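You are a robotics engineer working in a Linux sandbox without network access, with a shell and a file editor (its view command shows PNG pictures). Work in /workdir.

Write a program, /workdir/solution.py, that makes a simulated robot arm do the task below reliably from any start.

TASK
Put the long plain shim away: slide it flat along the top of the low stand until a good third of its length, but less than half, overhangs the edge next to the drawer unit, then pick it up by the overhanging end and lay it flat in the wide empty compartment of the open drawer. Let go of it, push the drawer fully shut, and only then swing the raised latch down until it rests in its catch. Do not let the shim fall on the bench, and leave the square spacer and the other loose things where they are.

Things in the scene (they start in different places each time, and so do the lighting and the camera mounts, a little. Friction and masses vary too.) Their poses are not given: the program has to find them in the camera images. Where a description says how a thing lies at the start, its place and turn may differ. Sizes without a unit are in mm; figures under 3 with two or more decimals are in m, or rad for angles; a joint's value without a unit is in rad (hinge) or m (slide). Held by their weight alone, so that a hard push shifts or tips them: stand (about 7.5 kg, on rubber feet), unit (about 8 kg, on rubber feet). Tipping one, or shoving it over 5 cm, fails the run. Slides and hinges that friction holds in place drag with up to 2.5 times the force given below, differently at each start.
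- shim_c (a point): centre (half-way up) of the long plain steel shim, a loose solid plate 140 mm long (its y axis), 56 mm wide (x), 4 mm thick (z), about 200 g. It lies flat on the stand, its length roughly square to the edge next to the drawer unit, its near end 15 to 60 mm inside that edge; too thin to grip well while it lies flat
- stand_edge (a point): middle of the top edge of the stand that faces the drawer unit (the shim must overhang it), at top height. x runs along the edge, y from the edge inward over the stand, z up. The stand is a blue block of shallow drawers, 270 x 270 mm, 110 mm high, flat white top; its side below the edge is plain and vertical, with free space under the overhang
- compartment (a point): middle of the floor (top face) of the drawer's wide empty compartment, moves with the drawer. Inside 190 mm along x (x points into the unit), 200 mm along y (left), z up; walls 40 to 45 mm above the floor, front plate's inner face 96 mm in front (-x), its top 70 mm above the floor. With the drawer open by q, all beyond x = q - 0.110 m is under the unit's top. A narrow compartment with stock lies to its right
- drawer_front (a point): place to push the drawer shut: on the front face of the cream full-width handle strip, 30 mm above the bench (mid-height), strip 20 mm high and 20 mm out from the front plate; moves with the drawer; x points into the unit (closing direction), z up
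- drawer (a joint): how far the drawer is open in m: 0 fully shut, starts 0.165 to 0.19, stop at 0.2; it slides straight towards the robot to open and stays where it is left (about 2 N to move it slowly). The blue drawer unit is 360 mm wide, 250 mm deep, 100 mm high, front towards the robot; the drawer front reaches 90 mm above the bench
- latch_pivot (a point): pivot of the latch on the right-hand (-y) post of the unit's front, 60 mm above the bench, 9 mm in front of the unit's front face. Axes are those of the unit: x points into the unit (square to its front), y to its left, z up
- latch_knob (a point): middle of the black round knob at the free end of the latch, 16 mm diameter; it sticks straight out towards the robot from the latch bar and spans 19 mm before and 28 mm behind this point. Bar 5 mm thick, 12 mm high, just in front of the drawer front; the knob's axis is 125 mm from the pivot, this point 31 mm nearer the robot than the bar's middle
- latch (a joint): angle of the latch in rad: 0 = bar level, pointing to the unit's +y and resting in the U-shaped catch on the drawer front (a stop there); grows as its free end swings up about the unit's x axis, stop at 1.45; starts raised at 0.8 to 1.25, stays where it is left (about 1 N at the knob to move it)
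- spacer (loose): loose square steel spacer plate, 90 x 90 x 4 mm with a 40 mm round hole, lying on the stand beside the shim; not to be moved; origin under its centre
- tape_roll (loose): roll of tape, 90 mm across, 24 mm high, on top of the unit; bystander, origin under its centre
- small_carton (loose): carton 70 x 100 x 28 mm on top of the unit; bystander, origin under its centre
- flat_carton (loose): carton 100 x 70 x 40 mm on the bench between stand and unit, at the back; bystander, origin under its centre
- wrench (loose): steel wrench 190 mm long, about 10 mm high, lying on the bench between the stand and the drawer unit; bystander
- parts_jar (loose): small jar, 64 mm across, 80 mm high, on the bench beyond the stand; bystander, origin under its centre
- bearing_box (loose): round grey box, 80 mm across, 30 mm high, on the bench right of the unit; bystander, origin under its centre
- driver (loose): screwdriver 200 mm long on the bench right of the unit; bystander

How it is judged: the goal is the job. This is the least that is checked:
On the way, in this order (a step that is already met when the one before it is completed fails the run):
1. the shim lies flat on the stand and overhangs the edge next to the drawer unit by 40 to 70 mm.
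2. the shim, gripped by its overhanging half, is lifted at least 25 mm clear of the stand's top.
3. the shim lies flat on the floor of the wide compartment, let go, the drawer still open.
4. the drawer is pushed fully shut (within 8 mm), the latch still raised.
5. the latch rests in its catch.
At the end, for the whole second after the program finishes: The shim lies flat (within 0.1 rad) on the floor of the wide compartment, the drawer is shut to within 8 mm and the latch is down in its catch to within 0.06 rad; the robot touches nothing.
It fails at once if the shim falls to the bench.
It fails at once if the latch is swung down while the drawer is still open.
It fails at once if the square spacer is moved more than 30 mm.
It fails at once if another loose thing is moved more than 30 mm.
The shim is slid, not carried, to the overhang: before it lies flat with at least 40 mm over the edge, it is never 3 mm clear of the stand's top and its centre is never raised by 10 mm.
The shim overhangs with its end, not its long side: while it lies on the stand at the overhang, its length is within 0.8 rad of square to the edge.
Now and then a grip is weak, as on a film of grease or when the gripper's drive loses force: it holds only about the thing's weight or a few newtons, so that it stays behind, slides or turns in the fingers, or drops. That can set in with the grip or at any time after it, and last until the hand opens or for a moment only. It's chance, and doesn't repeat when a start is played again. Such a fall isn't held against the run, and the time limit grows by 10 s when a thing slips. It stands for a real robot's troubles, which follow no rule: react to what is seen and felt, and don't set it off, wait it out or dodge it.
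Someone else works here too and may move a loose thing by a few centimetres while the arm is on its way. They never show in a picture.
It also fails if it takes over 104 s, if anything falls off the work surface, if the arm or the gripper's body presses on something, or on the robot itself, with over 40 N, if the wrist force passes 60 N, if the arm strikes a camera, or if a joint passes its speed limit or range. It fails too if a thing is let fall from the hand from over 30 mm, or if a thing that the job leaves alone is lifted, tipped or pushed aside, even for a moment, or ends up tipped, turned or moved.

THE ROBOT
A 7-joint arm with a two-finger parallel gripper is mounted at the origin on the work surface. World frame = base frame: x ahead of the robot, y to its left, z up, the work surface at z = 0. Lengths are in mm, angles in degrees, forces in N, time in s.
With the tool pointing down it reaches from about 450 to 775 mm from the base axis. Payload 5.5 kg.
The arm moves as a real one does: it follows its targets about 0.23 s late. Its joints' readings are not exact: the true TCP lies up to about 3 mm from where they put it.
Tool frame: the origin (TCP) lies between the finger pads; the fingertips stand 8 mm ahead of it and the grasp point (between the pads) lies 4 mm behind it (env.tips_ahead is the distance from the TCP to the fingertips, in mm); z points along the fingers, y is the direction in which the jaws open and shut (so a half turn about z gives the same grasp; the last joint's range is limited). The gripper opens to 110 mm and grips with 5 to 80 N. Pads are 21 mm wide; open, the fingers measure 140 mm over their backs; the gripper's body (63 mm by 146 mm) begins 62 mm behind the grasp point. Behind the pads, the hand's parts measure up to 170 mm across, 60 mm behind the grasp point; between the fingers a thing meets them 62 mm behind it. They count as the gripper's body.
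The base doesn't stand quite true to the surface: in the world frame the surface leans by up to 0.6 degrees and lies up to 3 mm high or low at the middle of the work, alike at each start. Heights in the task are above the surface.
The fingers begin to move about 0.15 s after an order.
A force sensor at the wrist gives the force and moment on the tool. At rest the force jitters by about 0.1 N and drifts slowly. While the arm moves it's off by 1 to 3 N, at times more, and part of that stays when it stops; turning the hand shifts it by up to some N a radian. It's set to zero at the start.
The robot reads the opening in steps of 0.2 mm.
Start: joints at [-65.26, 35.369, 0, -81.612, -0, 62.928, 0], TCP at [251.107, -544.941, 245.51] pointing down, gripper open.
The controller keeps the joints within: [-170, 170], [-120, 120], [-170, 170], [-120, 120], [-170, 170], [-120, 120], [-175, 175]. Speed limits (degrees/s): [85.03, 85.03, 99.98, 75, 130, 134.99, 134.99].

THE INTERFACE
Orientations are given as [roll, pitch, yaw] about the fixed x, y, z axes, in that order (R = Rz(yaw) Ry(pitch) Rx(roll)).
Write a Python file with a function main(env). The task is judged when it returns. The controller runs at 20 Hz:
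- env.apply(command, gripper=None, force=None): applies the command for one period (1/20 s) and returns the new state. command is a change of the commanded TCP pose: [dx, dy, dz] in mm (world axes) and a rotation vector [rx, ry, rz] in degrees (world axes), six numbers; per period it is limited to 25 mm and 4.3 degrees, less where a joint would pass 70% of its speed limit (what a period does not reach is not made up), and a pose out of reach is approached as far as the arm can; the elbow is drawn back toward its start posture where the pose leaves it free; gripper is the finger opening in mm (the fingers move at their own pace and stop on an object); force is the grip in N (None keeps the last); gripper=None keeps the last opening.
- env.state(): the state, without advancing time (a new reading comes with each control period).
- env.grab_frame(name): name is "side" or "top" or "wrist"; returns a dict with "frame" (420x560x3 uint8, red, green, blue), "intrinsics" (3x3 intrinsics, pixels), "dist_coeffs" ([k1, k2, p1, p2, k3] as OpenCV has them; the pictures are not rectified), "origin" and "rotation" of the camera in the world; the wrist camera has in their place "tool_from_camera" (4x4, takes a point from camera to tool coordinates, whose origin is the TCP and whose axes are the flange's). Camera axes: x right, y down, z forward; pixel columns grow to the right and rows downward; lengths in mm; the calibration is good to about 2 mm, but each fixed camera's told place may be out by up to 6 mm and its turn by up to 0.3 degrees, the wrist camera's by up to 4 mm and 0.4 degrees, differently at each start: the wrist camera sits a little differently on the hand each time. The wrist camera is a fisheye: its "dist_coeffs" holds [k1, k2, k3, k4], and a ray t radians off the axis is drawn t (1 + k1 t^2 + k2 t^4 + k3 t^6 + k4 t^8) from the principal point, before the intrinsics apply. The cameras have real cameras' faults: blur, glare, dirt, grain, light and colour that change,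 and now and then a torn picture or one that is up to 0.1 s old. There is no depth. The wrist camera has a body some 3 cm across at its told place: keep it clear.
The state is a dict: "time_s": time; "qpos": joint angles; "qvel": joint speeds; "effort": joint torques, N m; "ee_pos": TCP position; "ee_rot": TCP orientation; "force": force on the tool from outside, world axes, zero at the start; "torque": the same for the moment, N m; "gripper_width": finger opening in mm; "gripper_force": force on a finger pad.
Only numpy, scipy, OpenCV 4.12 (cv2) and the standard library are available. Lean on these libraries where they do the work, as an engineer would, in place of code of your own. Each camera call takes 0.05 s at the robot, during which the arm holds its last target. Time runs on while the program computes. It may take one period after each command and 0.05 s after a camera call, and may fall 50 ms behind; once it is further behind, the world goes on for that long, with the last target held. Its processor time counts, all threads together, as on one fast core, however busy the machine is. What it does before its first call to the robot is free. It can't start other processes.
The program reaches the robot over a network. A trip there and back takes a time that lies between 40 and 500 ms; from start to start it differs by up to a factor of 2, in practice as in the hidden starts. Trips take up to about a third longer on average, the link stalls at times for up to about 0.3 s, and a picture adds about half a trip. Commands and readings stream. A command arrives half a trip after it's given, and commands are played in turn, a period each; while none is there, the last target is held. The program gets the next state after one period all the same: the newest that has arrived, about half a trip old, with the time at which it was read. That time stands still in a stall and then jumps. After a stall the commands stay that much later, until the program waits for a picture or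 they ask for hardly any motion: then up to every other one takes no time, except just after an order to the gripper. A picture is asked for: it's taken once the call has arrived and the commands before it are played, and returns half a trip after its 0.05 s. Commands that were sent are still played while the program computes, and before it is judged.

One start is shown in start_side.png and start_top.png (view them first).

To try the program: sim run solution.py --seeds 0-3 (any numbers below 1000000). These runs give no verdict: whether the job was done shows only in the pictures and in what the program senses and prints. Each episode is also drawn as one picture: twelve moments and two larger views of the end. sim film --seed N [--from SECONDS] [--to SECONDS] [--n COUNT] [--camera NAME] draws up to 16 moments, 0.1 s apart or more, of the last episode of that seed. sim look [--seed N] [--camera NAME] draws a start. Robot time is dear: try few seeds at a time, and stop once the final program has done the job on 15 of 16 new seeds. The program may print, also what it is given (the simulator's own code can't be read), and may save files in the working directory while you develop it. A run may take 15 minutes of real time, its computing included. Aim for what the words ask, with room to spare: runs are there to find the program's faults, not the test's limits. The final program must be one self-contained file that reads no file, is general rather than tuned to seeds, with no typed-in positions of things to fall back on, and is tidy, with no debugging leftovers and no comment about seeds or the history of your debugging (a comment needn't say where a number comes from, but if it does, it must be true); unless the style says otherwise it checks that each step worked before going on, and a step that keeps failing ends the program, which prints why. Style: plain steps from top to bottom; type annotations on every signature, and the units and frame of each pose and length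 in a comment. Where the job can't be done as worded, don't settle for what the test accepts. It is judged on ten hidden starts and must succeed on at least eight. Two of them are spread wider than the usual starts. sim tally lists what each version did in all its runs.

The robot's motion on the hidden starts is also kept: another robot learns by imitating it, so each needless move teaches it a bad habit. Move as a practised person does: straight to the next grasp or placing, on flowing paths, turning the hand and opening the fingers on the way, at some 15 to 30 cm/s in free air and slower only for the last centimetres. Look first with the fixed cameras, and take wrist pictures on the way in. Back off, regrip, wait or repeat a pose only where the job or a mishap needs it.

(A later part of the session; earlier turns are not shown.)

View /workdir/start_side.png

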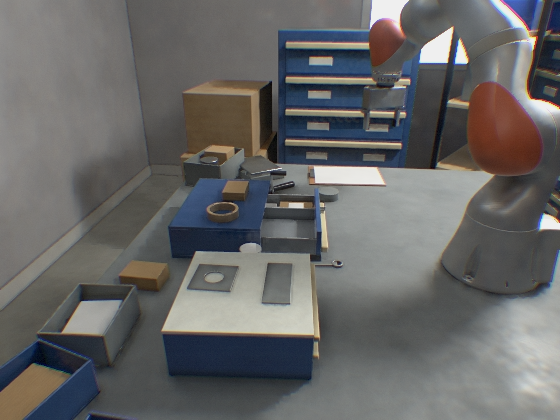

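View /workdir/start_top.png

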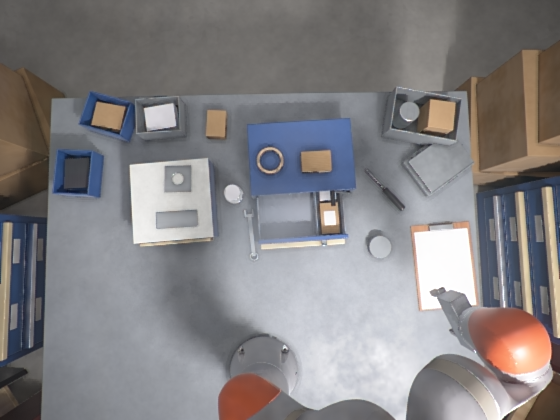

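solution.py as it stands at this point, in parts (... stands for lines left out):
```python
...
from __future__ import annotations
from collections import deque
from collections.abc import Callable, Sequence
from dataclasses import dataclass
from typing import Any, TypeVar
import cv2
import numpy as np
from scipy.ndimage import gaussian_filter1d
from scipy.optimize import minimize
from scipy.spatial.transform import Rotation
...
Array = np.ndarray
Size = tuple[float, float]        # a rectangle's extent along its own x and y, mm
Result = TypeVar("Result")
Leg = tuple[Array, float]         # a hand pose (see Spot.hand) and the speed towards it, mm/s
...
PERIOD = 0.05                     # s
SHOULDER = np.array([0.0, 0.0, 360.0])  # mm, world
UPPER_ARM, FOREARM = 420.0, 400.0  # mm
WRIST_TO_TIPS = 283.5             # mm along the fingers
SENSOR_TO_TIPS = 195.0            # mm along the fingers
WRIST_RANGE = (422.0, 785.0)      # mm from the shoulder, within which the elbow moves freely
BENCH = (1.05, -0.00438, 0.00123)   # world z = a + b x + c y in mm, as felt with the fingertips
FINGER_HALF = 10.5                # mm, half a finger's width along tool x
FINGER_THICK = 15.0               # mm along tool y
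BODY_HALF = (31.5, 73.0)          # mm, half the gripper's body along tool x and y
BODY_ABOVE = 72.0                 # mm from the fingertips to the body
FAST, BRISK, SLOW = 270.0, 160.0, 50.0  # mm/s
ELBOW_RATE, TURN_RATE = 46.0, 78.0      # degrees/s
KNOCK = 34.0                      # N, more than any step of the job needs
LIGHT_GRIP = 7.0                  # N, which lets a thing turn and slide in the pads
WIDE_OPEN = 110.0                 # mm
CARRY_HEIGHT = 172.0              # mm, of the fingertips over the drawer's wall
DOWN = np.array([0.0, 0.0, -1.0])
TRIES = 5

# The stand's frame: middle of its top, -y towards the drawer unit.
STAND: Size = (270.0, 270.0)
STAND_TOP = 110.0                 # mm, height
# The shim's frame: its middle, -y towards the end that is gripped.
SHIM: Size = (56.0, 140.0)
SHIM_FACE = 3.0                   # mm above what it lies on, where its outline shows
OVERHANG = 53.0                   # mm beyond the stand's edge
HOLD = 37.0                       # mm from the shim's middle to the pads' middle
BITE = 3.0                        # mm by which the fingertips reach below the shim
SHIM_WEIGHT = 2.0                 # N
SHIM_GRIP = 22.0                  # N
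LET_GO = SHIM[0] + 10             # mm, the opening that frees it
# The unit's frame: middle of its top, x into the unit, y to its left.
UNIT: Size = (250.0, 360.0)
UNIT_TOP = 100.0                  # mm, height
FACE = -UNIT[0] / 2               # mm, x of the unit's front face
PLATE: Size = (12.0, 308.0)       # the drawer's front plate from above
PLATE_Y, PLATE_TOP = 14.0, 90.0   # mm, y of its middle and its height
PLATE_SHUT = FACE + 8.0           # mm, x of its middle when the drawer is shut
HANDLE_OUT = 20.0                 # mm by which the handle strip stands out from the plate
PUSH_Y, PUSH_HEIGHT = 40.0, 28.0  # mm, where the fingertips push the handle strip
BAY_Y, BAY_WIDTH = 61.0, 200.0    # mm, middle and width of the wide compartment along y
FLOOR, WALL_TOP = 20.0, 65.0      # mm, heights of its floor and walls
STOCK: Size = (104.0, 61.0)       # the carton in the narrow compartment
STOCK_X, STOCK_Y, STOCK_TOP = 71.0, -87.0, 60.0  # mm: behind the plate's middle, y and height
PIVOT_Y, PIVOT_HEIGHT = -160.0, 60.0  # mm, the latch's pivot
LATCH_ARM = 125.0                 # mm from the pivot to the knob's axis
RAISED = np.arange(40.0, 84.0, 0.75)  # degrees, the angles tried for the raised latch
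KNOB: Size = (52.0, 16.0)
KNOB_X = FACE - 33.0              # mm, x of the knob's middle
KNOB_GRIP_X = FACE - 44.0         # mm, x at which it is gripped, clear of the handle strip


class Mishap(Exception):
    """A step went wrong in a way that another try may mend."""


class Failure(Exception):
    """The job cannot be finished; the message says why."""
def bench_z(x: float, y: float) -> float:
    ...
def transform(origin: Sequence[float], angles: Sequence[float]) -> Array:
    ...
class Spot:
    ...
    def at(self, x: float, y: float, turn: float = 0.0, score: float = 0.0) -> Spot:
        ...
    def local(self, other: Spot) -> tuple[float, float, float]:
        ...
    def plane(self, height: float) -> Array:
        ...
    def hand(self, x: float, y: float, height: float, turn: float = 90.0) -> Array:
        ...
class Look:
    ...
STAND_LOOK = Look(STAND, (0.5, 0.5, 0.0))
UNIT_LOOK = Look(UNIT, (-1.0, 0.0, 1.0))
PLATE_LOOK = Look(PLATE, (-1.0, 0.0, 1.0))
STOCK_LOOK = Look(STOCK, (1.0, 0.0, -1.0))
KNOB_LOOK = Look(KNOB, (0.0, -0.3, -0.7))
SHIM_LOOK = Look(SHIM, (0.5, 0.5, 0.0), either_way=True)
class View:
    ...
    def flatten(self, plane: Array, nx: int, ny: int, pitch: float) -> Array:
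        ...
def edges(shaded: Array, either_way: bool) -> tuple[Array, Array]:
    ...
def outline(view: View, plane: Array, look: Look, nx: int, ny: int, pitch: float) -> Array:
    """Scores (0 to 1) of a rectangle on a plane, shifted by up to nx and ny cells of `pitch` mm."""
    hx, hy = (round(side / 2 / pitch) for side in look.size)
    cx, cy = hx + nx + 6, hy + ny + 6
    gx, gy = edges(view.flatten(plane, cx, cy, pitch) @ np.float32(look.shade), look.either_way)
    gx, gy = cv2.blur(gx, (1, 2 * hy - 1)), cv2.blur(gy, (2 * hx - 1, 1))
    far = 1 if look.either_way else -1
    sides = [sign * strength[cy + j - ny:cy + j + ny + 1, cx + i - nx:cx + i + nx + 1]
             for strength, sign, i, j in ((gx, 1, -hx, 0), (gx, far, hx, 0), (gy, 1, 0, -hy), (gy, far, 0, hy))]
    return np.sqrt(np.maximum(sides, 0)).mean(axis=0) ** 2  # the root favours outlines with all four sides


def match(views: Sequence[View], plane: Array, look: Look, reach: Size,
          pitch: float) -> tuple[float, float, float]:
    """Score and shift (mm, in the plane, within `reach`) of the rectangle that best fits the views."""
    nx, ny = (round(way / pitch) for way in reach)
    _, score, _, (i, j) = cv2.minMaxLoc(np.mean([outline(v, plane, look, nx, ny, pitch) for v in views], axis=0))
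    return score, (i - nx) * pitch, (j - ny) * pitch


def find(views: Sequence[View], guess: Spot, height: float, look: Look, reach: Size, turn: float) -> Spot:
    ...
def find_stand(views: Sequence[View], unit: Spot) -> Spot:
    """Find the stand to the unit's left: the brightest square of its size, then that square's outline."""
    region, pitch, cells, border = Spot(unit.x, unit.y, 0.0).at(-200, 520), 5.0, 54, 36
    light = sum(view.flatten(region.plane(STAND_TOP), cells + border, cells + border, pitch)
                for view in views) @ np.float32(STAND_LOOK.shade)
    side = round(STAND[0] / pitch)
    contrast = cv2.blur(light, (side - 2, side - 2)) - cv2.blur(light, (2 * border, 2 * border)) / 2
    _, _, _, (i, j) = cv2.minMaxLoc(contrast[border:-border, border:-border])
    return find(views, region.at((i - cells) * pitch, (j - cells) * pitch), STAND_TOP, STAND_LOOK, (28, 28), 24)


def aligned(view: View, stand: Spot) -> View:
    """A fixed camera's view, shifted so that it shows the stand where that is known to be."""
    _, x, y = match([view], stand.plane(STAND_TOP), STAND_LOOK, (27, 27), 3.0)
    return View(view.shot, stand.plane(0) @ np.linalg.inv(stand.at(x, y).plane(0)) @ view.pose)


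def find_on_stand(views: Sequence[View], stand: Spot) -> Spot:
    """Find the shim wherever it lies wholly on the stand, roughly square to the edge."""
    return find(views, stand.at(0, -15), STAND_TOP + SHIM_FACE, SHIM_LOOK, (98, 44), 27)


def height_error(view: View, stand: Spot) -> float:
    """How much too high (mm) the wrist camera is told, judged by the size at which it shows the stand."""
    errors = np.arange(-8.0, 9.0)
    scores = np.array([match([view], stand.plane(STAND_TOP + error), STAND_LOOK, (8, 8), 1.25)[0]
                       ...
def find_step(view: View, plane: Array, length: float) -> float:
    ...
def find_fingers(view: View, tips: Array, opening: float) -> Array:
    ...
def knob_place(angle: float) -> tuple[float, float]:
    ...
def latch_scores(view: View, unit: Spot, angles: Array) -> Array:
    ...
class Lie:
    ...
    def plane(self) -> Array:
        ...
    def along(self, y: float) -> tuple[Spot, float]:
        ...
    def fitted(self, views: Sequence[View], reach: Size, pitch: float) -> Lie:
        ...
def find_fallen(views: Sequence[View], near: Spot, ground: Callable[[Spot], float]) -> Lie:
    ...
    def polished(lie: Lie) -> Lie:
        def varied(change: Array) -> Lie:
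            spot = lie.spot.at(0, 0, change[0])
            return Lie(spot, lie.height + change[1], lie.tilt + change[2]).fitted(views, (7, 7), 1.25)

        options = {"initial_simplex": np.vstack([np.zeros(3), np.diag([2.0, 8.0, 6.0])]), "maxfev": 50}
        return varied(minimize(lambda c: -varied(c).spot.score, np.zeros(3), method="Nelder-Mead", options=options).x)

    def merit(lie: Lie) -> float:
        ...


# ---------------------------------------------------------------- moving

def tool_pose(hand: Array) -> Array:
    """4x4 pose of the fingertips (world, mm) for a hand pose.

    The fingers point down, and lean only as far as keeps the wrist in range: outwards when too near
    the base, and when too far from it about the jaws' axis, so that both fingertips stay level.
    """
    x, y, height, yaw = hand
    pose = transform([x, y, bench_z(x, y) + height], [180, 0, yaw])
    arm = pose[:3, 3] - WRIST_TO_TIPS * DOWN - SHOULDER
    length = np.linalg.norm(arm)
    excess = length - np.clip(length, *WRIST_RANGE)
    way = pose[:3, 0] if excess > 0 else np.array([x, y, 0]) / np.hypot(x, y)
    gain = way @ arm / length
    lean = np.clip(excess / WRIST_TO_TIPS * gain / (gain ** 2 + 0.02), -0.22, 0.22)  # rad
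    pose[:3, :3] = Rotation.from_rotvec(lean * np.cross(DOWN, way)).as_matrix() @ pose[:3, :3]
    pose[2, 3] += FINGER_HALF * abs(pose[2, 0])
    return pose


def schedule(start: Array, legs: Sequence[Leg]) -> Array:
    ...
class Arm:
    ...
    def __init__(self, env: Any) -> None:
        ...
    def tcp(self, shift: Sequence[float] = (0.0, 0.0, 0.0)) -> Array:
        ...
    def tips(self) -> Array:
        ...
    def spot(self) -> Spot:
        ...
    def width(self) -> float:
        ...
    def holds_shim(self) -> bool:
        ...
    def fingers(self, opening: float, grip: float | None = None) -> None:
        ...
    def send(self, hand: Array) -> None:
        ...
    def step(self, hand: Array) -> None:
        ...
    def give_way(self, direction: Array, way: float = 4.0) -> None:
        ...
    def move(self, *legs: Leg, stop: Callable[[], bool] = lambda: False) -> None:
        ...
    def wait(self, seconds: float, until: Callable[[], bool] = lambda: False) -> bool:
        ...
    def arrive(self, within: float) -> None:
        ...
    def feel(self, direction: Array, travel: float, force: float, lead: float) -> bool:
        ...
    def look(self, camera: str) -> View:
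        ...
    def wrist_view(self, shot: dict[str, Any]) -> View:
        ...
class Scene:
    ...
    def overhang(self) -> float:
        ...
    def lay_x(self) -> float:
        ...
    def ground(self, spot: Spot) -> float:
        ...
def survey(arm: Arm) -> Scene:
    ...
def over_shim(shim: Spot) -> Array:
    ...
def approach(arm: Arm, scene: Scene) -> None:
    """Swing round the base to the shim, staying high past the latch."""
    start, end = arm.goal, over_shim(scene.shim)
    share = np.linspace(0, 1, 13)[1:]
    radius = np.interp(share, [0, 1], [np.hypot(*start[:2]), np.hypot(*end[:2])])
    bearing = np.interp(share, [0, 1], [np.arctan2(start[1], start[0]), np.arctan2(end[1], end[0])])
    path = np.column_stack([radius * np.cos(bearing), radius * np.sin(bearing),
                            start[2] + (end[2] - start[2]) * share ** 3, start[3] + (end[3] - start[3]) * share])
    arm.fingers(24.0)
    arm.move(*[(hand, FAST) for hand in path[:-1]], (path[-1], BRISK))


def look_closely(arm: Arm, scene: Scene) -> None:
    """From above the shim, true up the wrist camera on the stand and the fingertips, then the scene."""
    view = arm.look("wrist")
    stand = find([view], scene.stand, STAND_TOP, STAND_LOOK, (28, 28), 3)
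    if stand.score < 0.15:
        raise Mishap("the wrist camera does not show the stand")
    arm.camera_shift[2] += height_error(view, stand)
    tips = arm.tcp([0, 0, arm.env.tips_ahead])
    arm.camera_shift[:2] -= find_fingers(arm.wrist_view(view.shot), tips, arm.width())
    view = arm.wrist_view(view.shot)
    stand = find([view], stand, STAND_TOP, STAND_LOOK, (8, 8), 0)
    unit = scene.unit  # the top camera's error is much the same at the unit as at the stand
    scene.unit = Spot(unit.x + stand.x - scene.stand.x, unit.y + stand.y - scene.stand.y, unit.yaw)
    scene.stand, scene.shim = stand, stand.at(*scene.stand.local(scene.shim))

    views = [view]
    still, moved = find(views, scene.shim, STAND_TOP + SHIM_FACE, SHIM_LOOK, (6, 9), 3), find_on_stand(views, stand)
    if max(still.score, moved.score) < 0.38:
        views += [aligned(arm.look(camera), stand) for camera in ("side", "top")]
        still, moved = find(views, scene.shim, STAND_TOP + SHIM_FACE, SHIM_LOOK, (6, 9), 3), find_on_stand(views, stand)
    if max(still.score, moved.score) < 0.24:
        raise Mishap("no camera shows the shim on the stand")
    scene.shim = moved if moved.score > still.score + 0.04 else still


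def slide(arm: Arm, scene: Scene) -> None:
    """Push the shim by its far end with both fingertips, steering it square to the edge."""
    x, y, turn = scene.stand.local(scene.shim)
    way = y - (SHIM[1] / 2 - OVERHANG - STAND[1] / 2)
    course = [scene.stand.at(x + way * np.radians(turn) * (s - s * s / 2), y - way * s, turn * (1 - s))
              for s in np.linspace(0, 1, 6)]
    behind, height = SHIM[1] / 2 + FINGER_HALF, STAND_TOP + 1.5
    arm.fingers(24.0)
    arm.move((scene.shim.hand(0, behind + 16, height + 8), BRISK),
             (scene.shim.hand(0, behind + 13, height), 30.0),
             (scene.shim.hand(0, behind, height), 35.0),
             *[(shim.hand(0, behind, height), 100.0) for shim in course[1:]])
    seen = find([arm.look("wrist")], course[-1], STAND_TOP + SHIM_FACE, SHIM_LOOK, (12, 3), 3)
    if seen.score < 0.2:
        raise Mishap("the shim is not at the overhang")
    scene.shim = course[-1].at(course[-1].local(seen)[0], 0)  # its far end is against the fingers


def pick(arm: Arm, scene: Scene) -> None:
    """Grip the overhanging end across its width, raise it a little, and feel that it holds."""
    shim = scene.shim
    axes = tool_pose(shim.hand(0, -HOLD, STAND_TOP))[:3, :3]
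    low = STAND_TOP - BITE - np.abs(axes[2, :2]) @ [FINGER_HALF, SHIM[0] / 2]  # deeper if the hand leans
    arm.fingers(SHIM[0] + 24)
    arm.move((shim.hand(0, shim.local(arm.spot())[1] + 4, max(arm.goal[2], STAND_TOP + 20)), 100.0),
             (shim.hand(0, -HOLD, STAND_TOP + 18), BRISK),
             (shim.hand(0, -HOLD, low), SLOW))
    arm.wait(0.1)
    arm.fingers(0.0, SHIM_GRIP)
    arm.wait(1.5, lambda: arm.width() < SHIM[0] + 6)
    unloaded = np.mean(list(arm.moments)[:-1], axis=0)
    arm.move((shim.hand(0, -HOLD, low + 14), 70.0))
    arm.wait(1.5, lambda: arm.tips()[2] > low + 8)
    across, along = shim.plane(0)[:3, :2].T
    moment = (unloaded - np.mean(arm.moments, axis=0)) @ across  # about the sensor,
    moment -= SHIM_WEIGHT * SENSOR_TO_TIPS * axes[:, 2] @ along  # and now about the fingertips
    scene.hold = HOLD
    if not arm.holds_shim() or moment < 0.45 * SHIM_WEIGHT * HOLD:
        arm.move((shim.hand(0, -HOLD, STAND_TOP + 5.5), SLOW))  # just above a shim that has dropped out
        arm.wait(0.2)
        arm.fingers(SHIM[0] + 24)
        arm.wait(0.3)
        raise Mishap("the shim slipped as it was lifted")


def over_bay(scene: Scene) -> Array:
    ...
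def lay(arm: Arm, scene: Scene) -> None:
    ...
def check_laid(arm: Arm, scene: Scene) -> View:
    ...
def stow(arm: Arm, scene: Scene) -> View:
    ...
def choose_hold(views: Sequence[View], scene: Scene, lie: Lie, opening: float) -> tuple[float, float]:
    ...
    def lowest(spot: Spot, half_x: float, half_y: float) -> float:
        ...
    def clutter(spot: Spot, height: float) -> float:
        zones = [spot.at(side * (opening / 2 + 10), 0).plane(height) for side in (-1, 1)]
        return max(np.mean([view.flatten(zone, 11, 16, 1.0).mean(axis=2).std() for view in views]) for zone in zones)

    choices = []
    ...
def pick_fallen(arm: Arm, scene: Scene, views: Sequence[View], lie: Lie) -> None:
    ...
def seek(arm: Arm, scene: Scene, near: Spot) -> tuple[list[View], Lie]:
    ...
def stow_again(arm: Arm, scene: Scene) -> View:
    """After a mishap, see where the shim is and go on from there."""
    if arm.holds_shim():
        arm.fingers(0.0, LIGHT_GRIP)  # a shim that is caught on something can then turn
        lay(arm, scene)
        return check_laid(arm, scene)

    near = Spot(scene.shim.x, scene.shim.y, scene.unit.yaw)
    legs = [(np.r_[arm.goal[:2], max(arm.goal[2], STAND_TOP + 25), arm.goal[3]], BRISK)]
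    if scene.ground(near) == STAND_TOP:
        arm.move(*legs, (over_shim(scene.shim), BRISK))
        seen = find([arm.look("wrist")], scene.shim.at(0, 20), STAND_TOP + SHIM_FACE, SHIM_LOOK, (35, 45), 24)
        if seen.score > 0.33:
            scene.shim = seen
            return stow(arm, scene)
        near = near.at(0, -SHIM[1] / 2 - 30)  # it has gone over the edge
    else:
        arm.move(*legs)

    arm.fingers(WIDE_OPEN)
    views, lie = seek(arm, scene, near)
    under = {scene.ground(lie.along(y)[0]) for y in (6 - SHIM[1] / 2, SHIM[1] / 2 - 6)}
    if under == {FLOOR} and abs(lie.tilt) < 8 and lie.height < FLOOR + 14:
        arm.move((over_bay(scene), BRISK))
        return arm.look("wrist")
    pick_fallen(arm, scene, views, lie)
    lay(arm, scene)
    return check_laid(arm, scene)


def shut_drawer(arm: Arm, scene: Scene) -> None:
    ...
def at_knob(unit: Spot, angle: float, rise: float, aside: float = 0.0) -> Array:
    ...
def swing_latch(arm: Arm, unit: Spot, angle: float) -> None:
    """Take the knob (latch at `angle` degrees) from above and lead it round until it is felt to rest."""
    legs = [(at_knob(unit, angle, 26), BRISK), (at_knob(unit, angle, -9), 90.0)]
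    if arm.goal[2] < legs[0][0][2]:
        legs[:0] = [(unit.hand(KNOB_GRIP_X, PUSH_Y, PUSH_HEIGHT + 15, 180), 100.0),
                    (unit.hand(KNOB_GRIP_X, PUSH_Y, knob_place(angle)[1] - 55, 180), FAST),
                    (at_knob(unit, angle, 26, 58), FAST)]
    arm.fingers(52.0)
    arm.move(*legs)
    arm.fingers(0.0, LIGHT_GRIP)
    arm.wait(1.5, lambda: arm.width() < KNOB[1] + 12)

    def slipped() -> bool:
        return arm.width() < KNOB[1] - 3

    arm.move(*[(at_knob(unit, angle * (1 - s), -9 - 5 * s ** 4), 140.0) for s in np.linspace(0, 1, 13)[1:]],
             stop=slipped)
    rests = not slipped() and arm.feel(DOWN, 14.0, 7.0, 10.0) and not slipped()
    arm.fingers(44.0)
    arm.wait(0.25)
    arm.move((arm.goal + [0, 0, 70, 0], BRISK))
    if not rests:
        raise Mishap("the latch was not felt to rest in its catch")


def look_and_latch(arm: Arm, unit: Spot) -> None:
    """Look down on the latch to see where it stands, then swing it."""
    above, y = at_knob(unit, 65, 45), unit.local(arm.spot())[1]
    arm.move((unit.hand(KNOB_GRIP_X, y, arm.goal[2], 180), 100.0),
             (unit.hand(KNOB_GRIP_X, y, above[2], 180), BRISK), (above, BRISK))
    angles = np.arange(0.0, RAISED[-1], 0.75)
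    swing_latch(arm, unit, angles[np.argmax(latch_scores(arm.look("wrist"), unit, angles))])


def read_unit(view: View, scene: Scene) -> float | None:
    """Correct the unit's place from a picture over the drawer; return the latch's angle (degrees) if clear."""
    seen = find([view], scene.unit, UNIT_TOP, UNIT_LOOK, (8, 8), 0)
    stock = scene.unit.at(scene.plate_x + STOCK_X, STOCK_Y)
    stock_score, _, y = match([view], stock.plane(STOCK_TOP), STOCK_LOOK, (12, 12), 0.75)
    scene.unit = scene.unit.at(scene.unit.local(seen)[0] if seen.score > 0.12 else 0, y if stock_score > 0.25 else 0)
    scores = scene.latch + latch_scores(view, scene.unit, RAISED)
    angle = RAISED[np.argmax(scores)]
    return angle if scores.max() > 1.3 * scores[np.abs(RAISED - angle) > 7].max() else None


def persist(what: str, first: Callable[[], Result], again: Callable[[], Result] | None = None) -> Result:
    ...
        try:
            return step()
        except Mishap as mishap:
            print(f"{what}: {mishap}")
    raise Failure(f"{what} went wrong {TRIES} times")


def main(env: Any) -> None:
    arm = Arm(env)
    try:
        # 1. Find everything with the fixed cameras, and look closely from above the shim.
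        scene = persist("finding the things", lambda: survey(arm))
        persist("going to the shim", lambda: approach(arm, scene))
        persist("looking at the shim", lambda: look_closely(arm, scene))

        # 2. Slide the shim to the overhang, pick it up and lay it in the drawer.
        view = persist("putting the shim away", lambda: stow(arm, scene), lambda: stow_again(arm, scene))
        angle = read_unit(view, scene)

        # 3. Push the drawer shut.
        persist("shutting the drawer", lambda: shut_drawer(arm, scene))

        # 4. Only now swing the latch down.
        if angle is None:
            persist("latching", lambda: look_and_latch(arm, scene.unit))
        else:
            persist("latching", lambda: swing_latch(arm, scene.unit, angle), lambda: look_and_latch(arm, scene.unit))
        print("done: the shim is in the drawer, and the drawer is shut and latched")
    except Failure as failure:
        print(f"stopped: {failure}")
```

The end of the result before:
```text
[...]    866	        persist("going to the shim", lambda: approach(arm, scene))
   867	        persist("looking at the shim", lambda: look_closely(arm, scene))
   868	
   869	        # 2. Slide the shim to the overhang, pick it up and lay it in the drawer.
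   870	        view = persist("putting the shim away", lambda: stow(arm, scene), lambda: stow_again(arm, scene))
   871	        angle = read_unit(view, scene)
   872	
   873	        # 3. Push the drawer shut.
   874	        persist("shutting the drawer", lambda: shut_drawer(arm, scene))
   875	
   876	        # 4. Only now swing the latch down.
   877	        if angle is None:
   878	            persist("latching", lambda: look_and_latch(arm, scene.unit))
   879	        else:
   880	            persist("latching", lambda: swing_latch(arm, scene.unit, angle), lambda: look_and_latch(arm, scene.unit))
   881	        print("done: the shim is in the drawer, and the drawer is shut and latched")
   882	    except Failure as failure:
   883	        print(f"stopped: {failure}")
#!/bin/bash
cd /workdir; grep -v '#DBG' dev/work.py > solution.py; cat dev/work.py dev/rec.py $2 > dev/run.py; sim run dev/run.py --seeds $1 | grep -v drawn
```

```bash
cd /workdir && cp dev/work.py dev/work_bak2.py && cat > /tmp/p.py <<'EOF'
s=open('dev/work.py').read()
def rep(a,b,n=1):
    global s
    assert s.count(a)==n,(a,s.count(a))
    s=s.replace(a,b)
rep('''    The fingers point down, and lean only as far as keeps the wrist in range: outwards when too near
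    the base, and when too far from it about the jaws' axis, so that both fingertips stay level.
''','''    The fingers point down, and lean only as far as keeps the wrist in range. Too near the base, the
    wrist leans outwards; too far from it, the hand leans about the jaws' axis, so both tips stay level.
''')
rep('''OVERHANG = 53.0                   # mm beyond the stand's edge
''','''OVERHANG = 53.0                   # mm beyond the stand's edge
FORK = 24.0                       # mm, the opening with which both fingertips push its far end
''')
rep('arm.fingers(24.0)','arm.fingers(FORK)',2)
rep('''LET_GO = SHIM[0] + 10             # mm, the opening that frees it
''','''ASTRIDE = SHIM[0] + 24            # mm, the opening with which the fingers come down round it
LET_GO = SHIM[0] + 10             # mm, the opening that frees it in the drawer
''')
rep('arm.fingers(SHIM[0] + 24)','arm.fingers(ASTRIDE)',2)
rep('''KNOB: Size = (52.0, 16.0)
''','''KNOB: Size = (52.0, 16.0)         # the knob from above, with the bar behind it
''')
rep('''    seen = find([arm.look("wrist")], course[-1], STAND_TOP + SHIM_FACE, SHIM_LOOK, (12, 3), 3)
    print("pushed", course[-1], seen)  #DBG
    if seen.score < 0.2:
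        raise Mishap("the shim is not at the overhang")
    scene.shim = course[-1].at(course[-1].local(seen)[0], 0)  # its far end is against the fingers
''','''    scene.shim = course[-1]
    seen = find_shim([arm.look("wrist")], scene.shim, (12, 3), 3)
    print("pushed", course[-1], seen)  #DBG
    if seen.score < 0.2:
        raise Mishap("the shim is not at the overhang")
    scene.shim = scene.shim.at(scene.shim.local(seen)[0], 0)  # its far end is against the fingers
''')
rep('''def find_on_stand(views: Sequence[View], stand: Spot) -> Spot:
    """Find the shim wherever it lies wholly on the stand, roughly square to the edge."""
    return find(views, stand.at(0, -15), STAND_TOP + SHIM_FACE, SHIM_LOOK, (98, 44), 27)
''','''def find_shim(views: Sequence[View], guess: Spot, reach: Size, turn: float) -> Spot:
    """Find the shim lying on the stand's top, within `reach` mm and `turn` degrees of a guess."""
    return find(views, guess, STAND_TOP + SHIM_FACE, SHIM_LOOK, reach, turn)


def find_on_stand(views: Sequence[View], stand: Spot) -> Spot:
    """Find the shim wherever it lies wholly on the stand, roughly square to the edge."""
    return find_shim(views, stand.at(0, -15), (98, 44), 27)
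''')
rep('find(views, scene.shim, STAND_TOP + SHIM_FACE, SHIM_LOOK, (6, 9), 3)','find_shim(views, scene.shim, (6, 9), 3)',2)
rep('''        seen = find([arm.look("wrist")], scene.shim.at(0, 20), STAND_TOP + SHIM_FACE, SHIM_LOOK, (35, 45), 24)
''','''        views = [arm.look("wrist")]
        seen = max(find_shim(views, scene.shim.at(0, 20), (35, 45), 24), find_on_stand(views, scene.stand),
                   key=lambda spot: spot.score)
''')
rep('''    above, y = at_knob(unit, 65, 45), unit.local(arm.spot())[1]
''','''    above, y = at_knob(unit, 65, 45), unit.local(arm.spot())[1]
    arm.fingers(OFF_KNOB)
''')
rep('arm.fingers(44.0)','arm.fingers(OFF_KNOB)')
rep('arm.fingers(52.0)','arm.fingers(ROUND_KNOB)')
rep('''KNOB_GRIP_X = FACE - 44.0         # mm, x at which it is gripped, clear of the handle strip
''','''KNOB_GRIP_X = FACE - 44.0         # mm, x at which it is gripped, clear of the handle strip
ROUND_KNOB, OFF_KNOB = 52.0, 44.0  # mm, the openings with which the fingers come and go
''')
rep('''        return varied(minimize(lambda c: -varied(c).spot.score, np.zeros(3), method="Nelder-Mead", options=options).x)
''','''        best = minimize(lambda c: -varied(c).spot.score, np.zeros(3), method="Nelder-Mead", options=options)
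        return varied(best.x)
''')
rep('''        return max(np.mean([view.flatten(zone, 11, 16, 1.0).mean(axis=2).std() for view in views]) for zone in zones)
''','''        return max(np.mean([view.flatten(zone, 11, 16, 1.0).mean(axis=2).std() for view in views])
                   for zone in zones)
''')
rep('''    scene.unit = scene.unit.at(scene.unit.local(seen)[0] if seen.score > 0.12 else 0, y if stock_score > 0.25 else 0)
''','''    x = scene.unit.local(seen)[0]
    scene.unit = scene.unit.at(x if seen.score > 0.12 else 0, y if stock_score > 0.25 else 0)
''')
rep('''        if angle is None:
            persist("latching", lambda: look_and_latch(arm, scene.unit))
        else:
            persist("latching", lambda: swing_latch(arm, scene.unit, angle), lambda: look_and_latch(arm, scene.unit))
''','''        if angle is None:
            persist("latching", lambda: look_and_latch(arm, scene.unit))
        else:
            persist("latching", lambda: swing_latch(arm, scene.unit, angle),
                    lambda: look_and_latch(arm, scene.unit))
''')
rep('''    _, score, _, (i, j) = cv2.minMaxLoc(np.mean([outline(v, plane, look, nx, ny, pitch) for v in views], axis=0))
''','''    scores = np.mean([outline(view, plane, look, nx, ny, pitch) for view in views], axis=0)
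    _, score, _, (i, j) = cv2.minMaxLoc(scores)
''')
rep('''    return find(views, region.at((i - cells) * pitch, (j - cells) * pitch), STAND_TOP, STAND_LOOK, (28, 28), 24)
''','''    brightest = region.at((i - cells) * pitch, (j - cells) * pitch)
    return find(views, brightest, STAND_TOP, STAND_LOOK, (28, 28), 24)
''')
rep('''    sides = [sign * strength[cy + j - ny:cy + j + ny + 1, cx + i - nx:cx + i + nx + 1]
             for strength, sign, i, j in ((gx, 1, -hx, 0), (gx, far, hx, 0), (gy, 1, 0, -hy), (gy, far, 0, hy))]
''','''    sides = [strength[cy + j - ny:cy + j + ny + 1, cx + i - nx:cx + i + nx + 1]
             for strength, i, j in ((gx, -hx, 0), (far * gx, hx, 0), (gy, 0, -hy), (far * gy, 0, hy))]
''')
rep('''                            start[2] + (end[2] - start[2]) * share ** 3, start[3] + (end[3] - start[3]) * share])
''','''                            start[2] + (end[2] - start[2]) * share ** 3,
                            start[3] + (end[3] - start[3]) * share])
''')
rep('''def main(env: Any) -> None:
''','''def main(env: Any) -> None:
    """Do the job, or print why it cannot be finished."""
''')
# align the trailing comments of the constants
import re
lines=s.split('\n'); out=[]
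for i,l in enumerate(lines):
    m=re.match(r'^([A-Z][A-Z_, :a-z]*= .*?)\s+# (.*)$',l)
    if m and i<90:
        l=m.group(1).ljust(39)+'  # '+m.group(2)
    out.append(l)
s='\n'.join(out)
open('dev/work.py','w').write(s)
EOF
python3 /tmp/p.py && grep -v '#DBG' dev/work.py > solution.py && awk 'length>110{print FILENAME": "FNR": "length}' solution.py; sed -n 26,84p solution.py; cat dev/rec.py; cat dev/h1.py dev/h2.py dev/h3.py
```

```text
solution.py: 290: 111
solution.py: 844: 111
# The robot and its cell.
PERIOD = 0.05                            # s
SHOULDER = np.array([0.0, 0.0, 360.0])   # mm, world
UPPER_ARM, FOREARM = 420.0, 400.0        # mm
WRIST_TO_TIPS = 283.5                    # mm along the fingers
SENSOR_TO_TIPS = 195.0                   # mm along the fingers
WRIST_RANGE = (422.0, 785.0)             # mm from the shoulder, within which the elbow moves freely
BENCH = (1.05, -0.00438, 0.00123)        # world z = a + b x + c y in mm, as felt with the fingertips
FINGER_HALF = 10.5                       # mm, half a finger's width along tool x
FINGER_THICK = 15.0                      # mm along tool y
BODY_HALF = (31.5, 73.0)                 # mm, half the gripper's body along tool x and y
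BODY_ABOVE = 72.0                        # mm from the fingertips to the body
FAST, BRISK, SLOW = 270.0, 160.0, 50.0   # mm/s
ELBOW_RATE, TURN_RATE = 46.0, 78.0       # degrees/s
KNOCK = 34.0                             # N, more than any step of the job needs
LIGHT_GRIP = 7.0                         # N, which lets a thing turn and slide in the pads
WIDE_OPEN = 110.0                        # mm
CARRY_HEIGHT = 172.0                     # mm, of the fingertips over the drawer's wall
DOWN = np.array([0.0, 0.0, -1.0])
TRIES = 5

# The stand's frame: middle of its top, -y towards the drawer unit.
STAND: Size = (270.0, 270.0)
STAND_TOP = 110.0                        # mm, height
# The shim's frame: its middle, -y towards the end that is gripped.
SHIM: Size = (56.0, 140.0)
SHIM_FACE = 3.0                          # mm above what it lies on, where its outline shows
OVERHANG = 53.0                          # mm beyond the stand's edge
FORK = 24.0                              # mm, the opening with which both fingertips push its far end
HOLD = 37.0                              # mm from the shim's middle to the pads' middle
BITE = 3.0                               # mm by which the fingertips reach below the shim
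SHIM_WEIGHT = 2.0                        # N
SHIM_GRIP = 22.0                         # N
ASTRIDE = SHIM[0] + 24                   # mm, the opening with which the fingers come down round it
LET_GO = SHIM[0] + 10                    # mm, the opening that frees it in the drawer
# The unit's frame: middle of its top, x into the unit, y to its left.
UNIT: Size = (250.0, 360.0)
UNIT_TOP = 100.0                         # mm, height
FACE = -UNIT[0] / 2                      # mm, x of the unit's front face
PLATE: Size = (12.0, 308.0)              # the drawer's front plate from above
PLATE_Y, PLATE_TOP = 14.0, 90.0          # mm, y of its middle and its height
PLATE_SHUT = FACE + 8.0                  # mm, x of its middle when the drawer is shut
HANDLE_OUT = 20.0                        # mm by which the handle strip stands out from the plate
PUSH_Y, PUSH_HEIGHT = 40.0, 28.0         # mm, where the fingertips push the handle strip
BAY_Y, BAY_WIDTH = 61.0, 200.0           # mm, middle and width of the wide compartment along y
FLOOR, WALL_TOP = 20.0, 65.0             # mm, heights of its floor and walls
STOCK: Size = (104.0, 61.0)              # the carton in the narrow compartment
STOCK_X, STOCK_Y, STOCK_TOP = 71.0, -87.0, 60.0  # mm: behind the plate's middle, y and height
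PIVOT_Y, PIVOT_HEIGHT = -160.0, 60.0     # mm, the latch's pivot
LATCH_ARM = 125.0                        # mm from the pivot to the knob's axis
RAISED = np.arange(40.0, 84.0, 0.75)     # degrees, the angles tried for the raised latch
KNOB: Size = (52.0, 16.0)                # the knob from above, with the bar behind it
KNOB_X = FACE - 33.0                     # mm, x of the knob's middle
KNOB_GRIP_X = FACE - 44.0                # mm, x at which it is gripped, clear of the handle strip
ROUND_KNOB, OFF_KNOB = 52.0, 44.0        # mm, the openings with which the fingers come and go


class Mishap(Exception):
    """A step went wrong in a way that another try may mend."""

# ---- recorder
import pickle as _p, os as _os, traceback as _tb, time as _t
_main = main
class _Rec:
    def __init__(s, env): s.e=env; s.tips_ahead=env.tips_ahead; s.L=[]; s.S=[]; s.p=env.state()['ee_pos'].copy()
    def state(s): return s.e.state()
    def apply(s,c,gripper=None,force=None):
        gripper,force=_hook(s,gripper,force)
        st=s.e.apply(c,gripper=gripper,force=force); s.p=s.p+c[:3]; s.L.append((s.p.copy(),st)); return st
    def grab_frame(s,n):
        f=s.e.grab_frame(n); st=s.e.state(); s.S.append(('',n,f,np.r_[st['ee_pos'],st['ee_rot']],s.p.copy(),st['time_s'])); return f
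def _hook(s,g,f): return g,f
Spot.__repr__=lambda s:f'({s.x:.1f},{s.y:.1f},{s.yaw:.1f}|{s.score:.2f})'
np.set_printoptions(precision=1,suppress=True)
_print=print
def print(*a): _print(*[round(float(x),2) if isinstance(x,(float,np.floating)) else x for x in a])
def main(env):
    r=_Rec(env)
    try: _main(r)
    finally:
        i=0
        while True:
            try: fd=_os.open(f'/workdir/data/r{i}.pkl',_os.O_CREAT|_os.O_EXCL|_os.O_WRONLY); break
            except FileExistsError: i+=1
        with _os.fdopen(fd,'wb') as f: _p.dump((r.L,r.S),f)
        _print('saved r',i)
# the fingers let go for a moment at a random time of the first carry
import random as _r
_W={'n':0,'at':None}
def _hook(s,g,f):
    if not s.L: return g,f
    st=s.L[-1][1]
    if _W['at'] is None: _W['at']=_r.SystemRandom().randint(*_RANGE); _print('HOOK',_W)
    if g==0.0 and f==SHIM_GRIP and st['gripper_width']<61 and _W['n']<_W['at']+5:
        _W['n']+=1
        if _W['n']>_W['at']: return 58.0,5.0
    return g,f
_RANGE=(4,10)
# the fingers let go for a moment at a random time of the first carry
import random as _r
_W={'n':0,'at':None}
def _hook(s,g,f):
    if not s.L: return g,f
    st=s.L[-1][1]
    if _W['at'] is None: _W['at']=_r.SystemRandom().randint(*_RANGE); _print('HOOK',_W)
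    if g==0.0 and f==SHIM_GRIP and st['gripper_width']<61 and _W['n']<_W['at']+5:
        _W['n']+=1
        if _W['n']>_W['at']: return 58.0,5.0
    return g,f
_RANGE=(22,42)
# the first grip is too weak from the start (fingers barely touch) until the hand opens
_W={}
def _hook(s,g,f):
    if g==0.0 and f==SHIM_GRIP and not _W.get('over'): _W['on']=1; return 55.97,5.0
    if _W.get('on'): _W['over']=1
    return g,f
```

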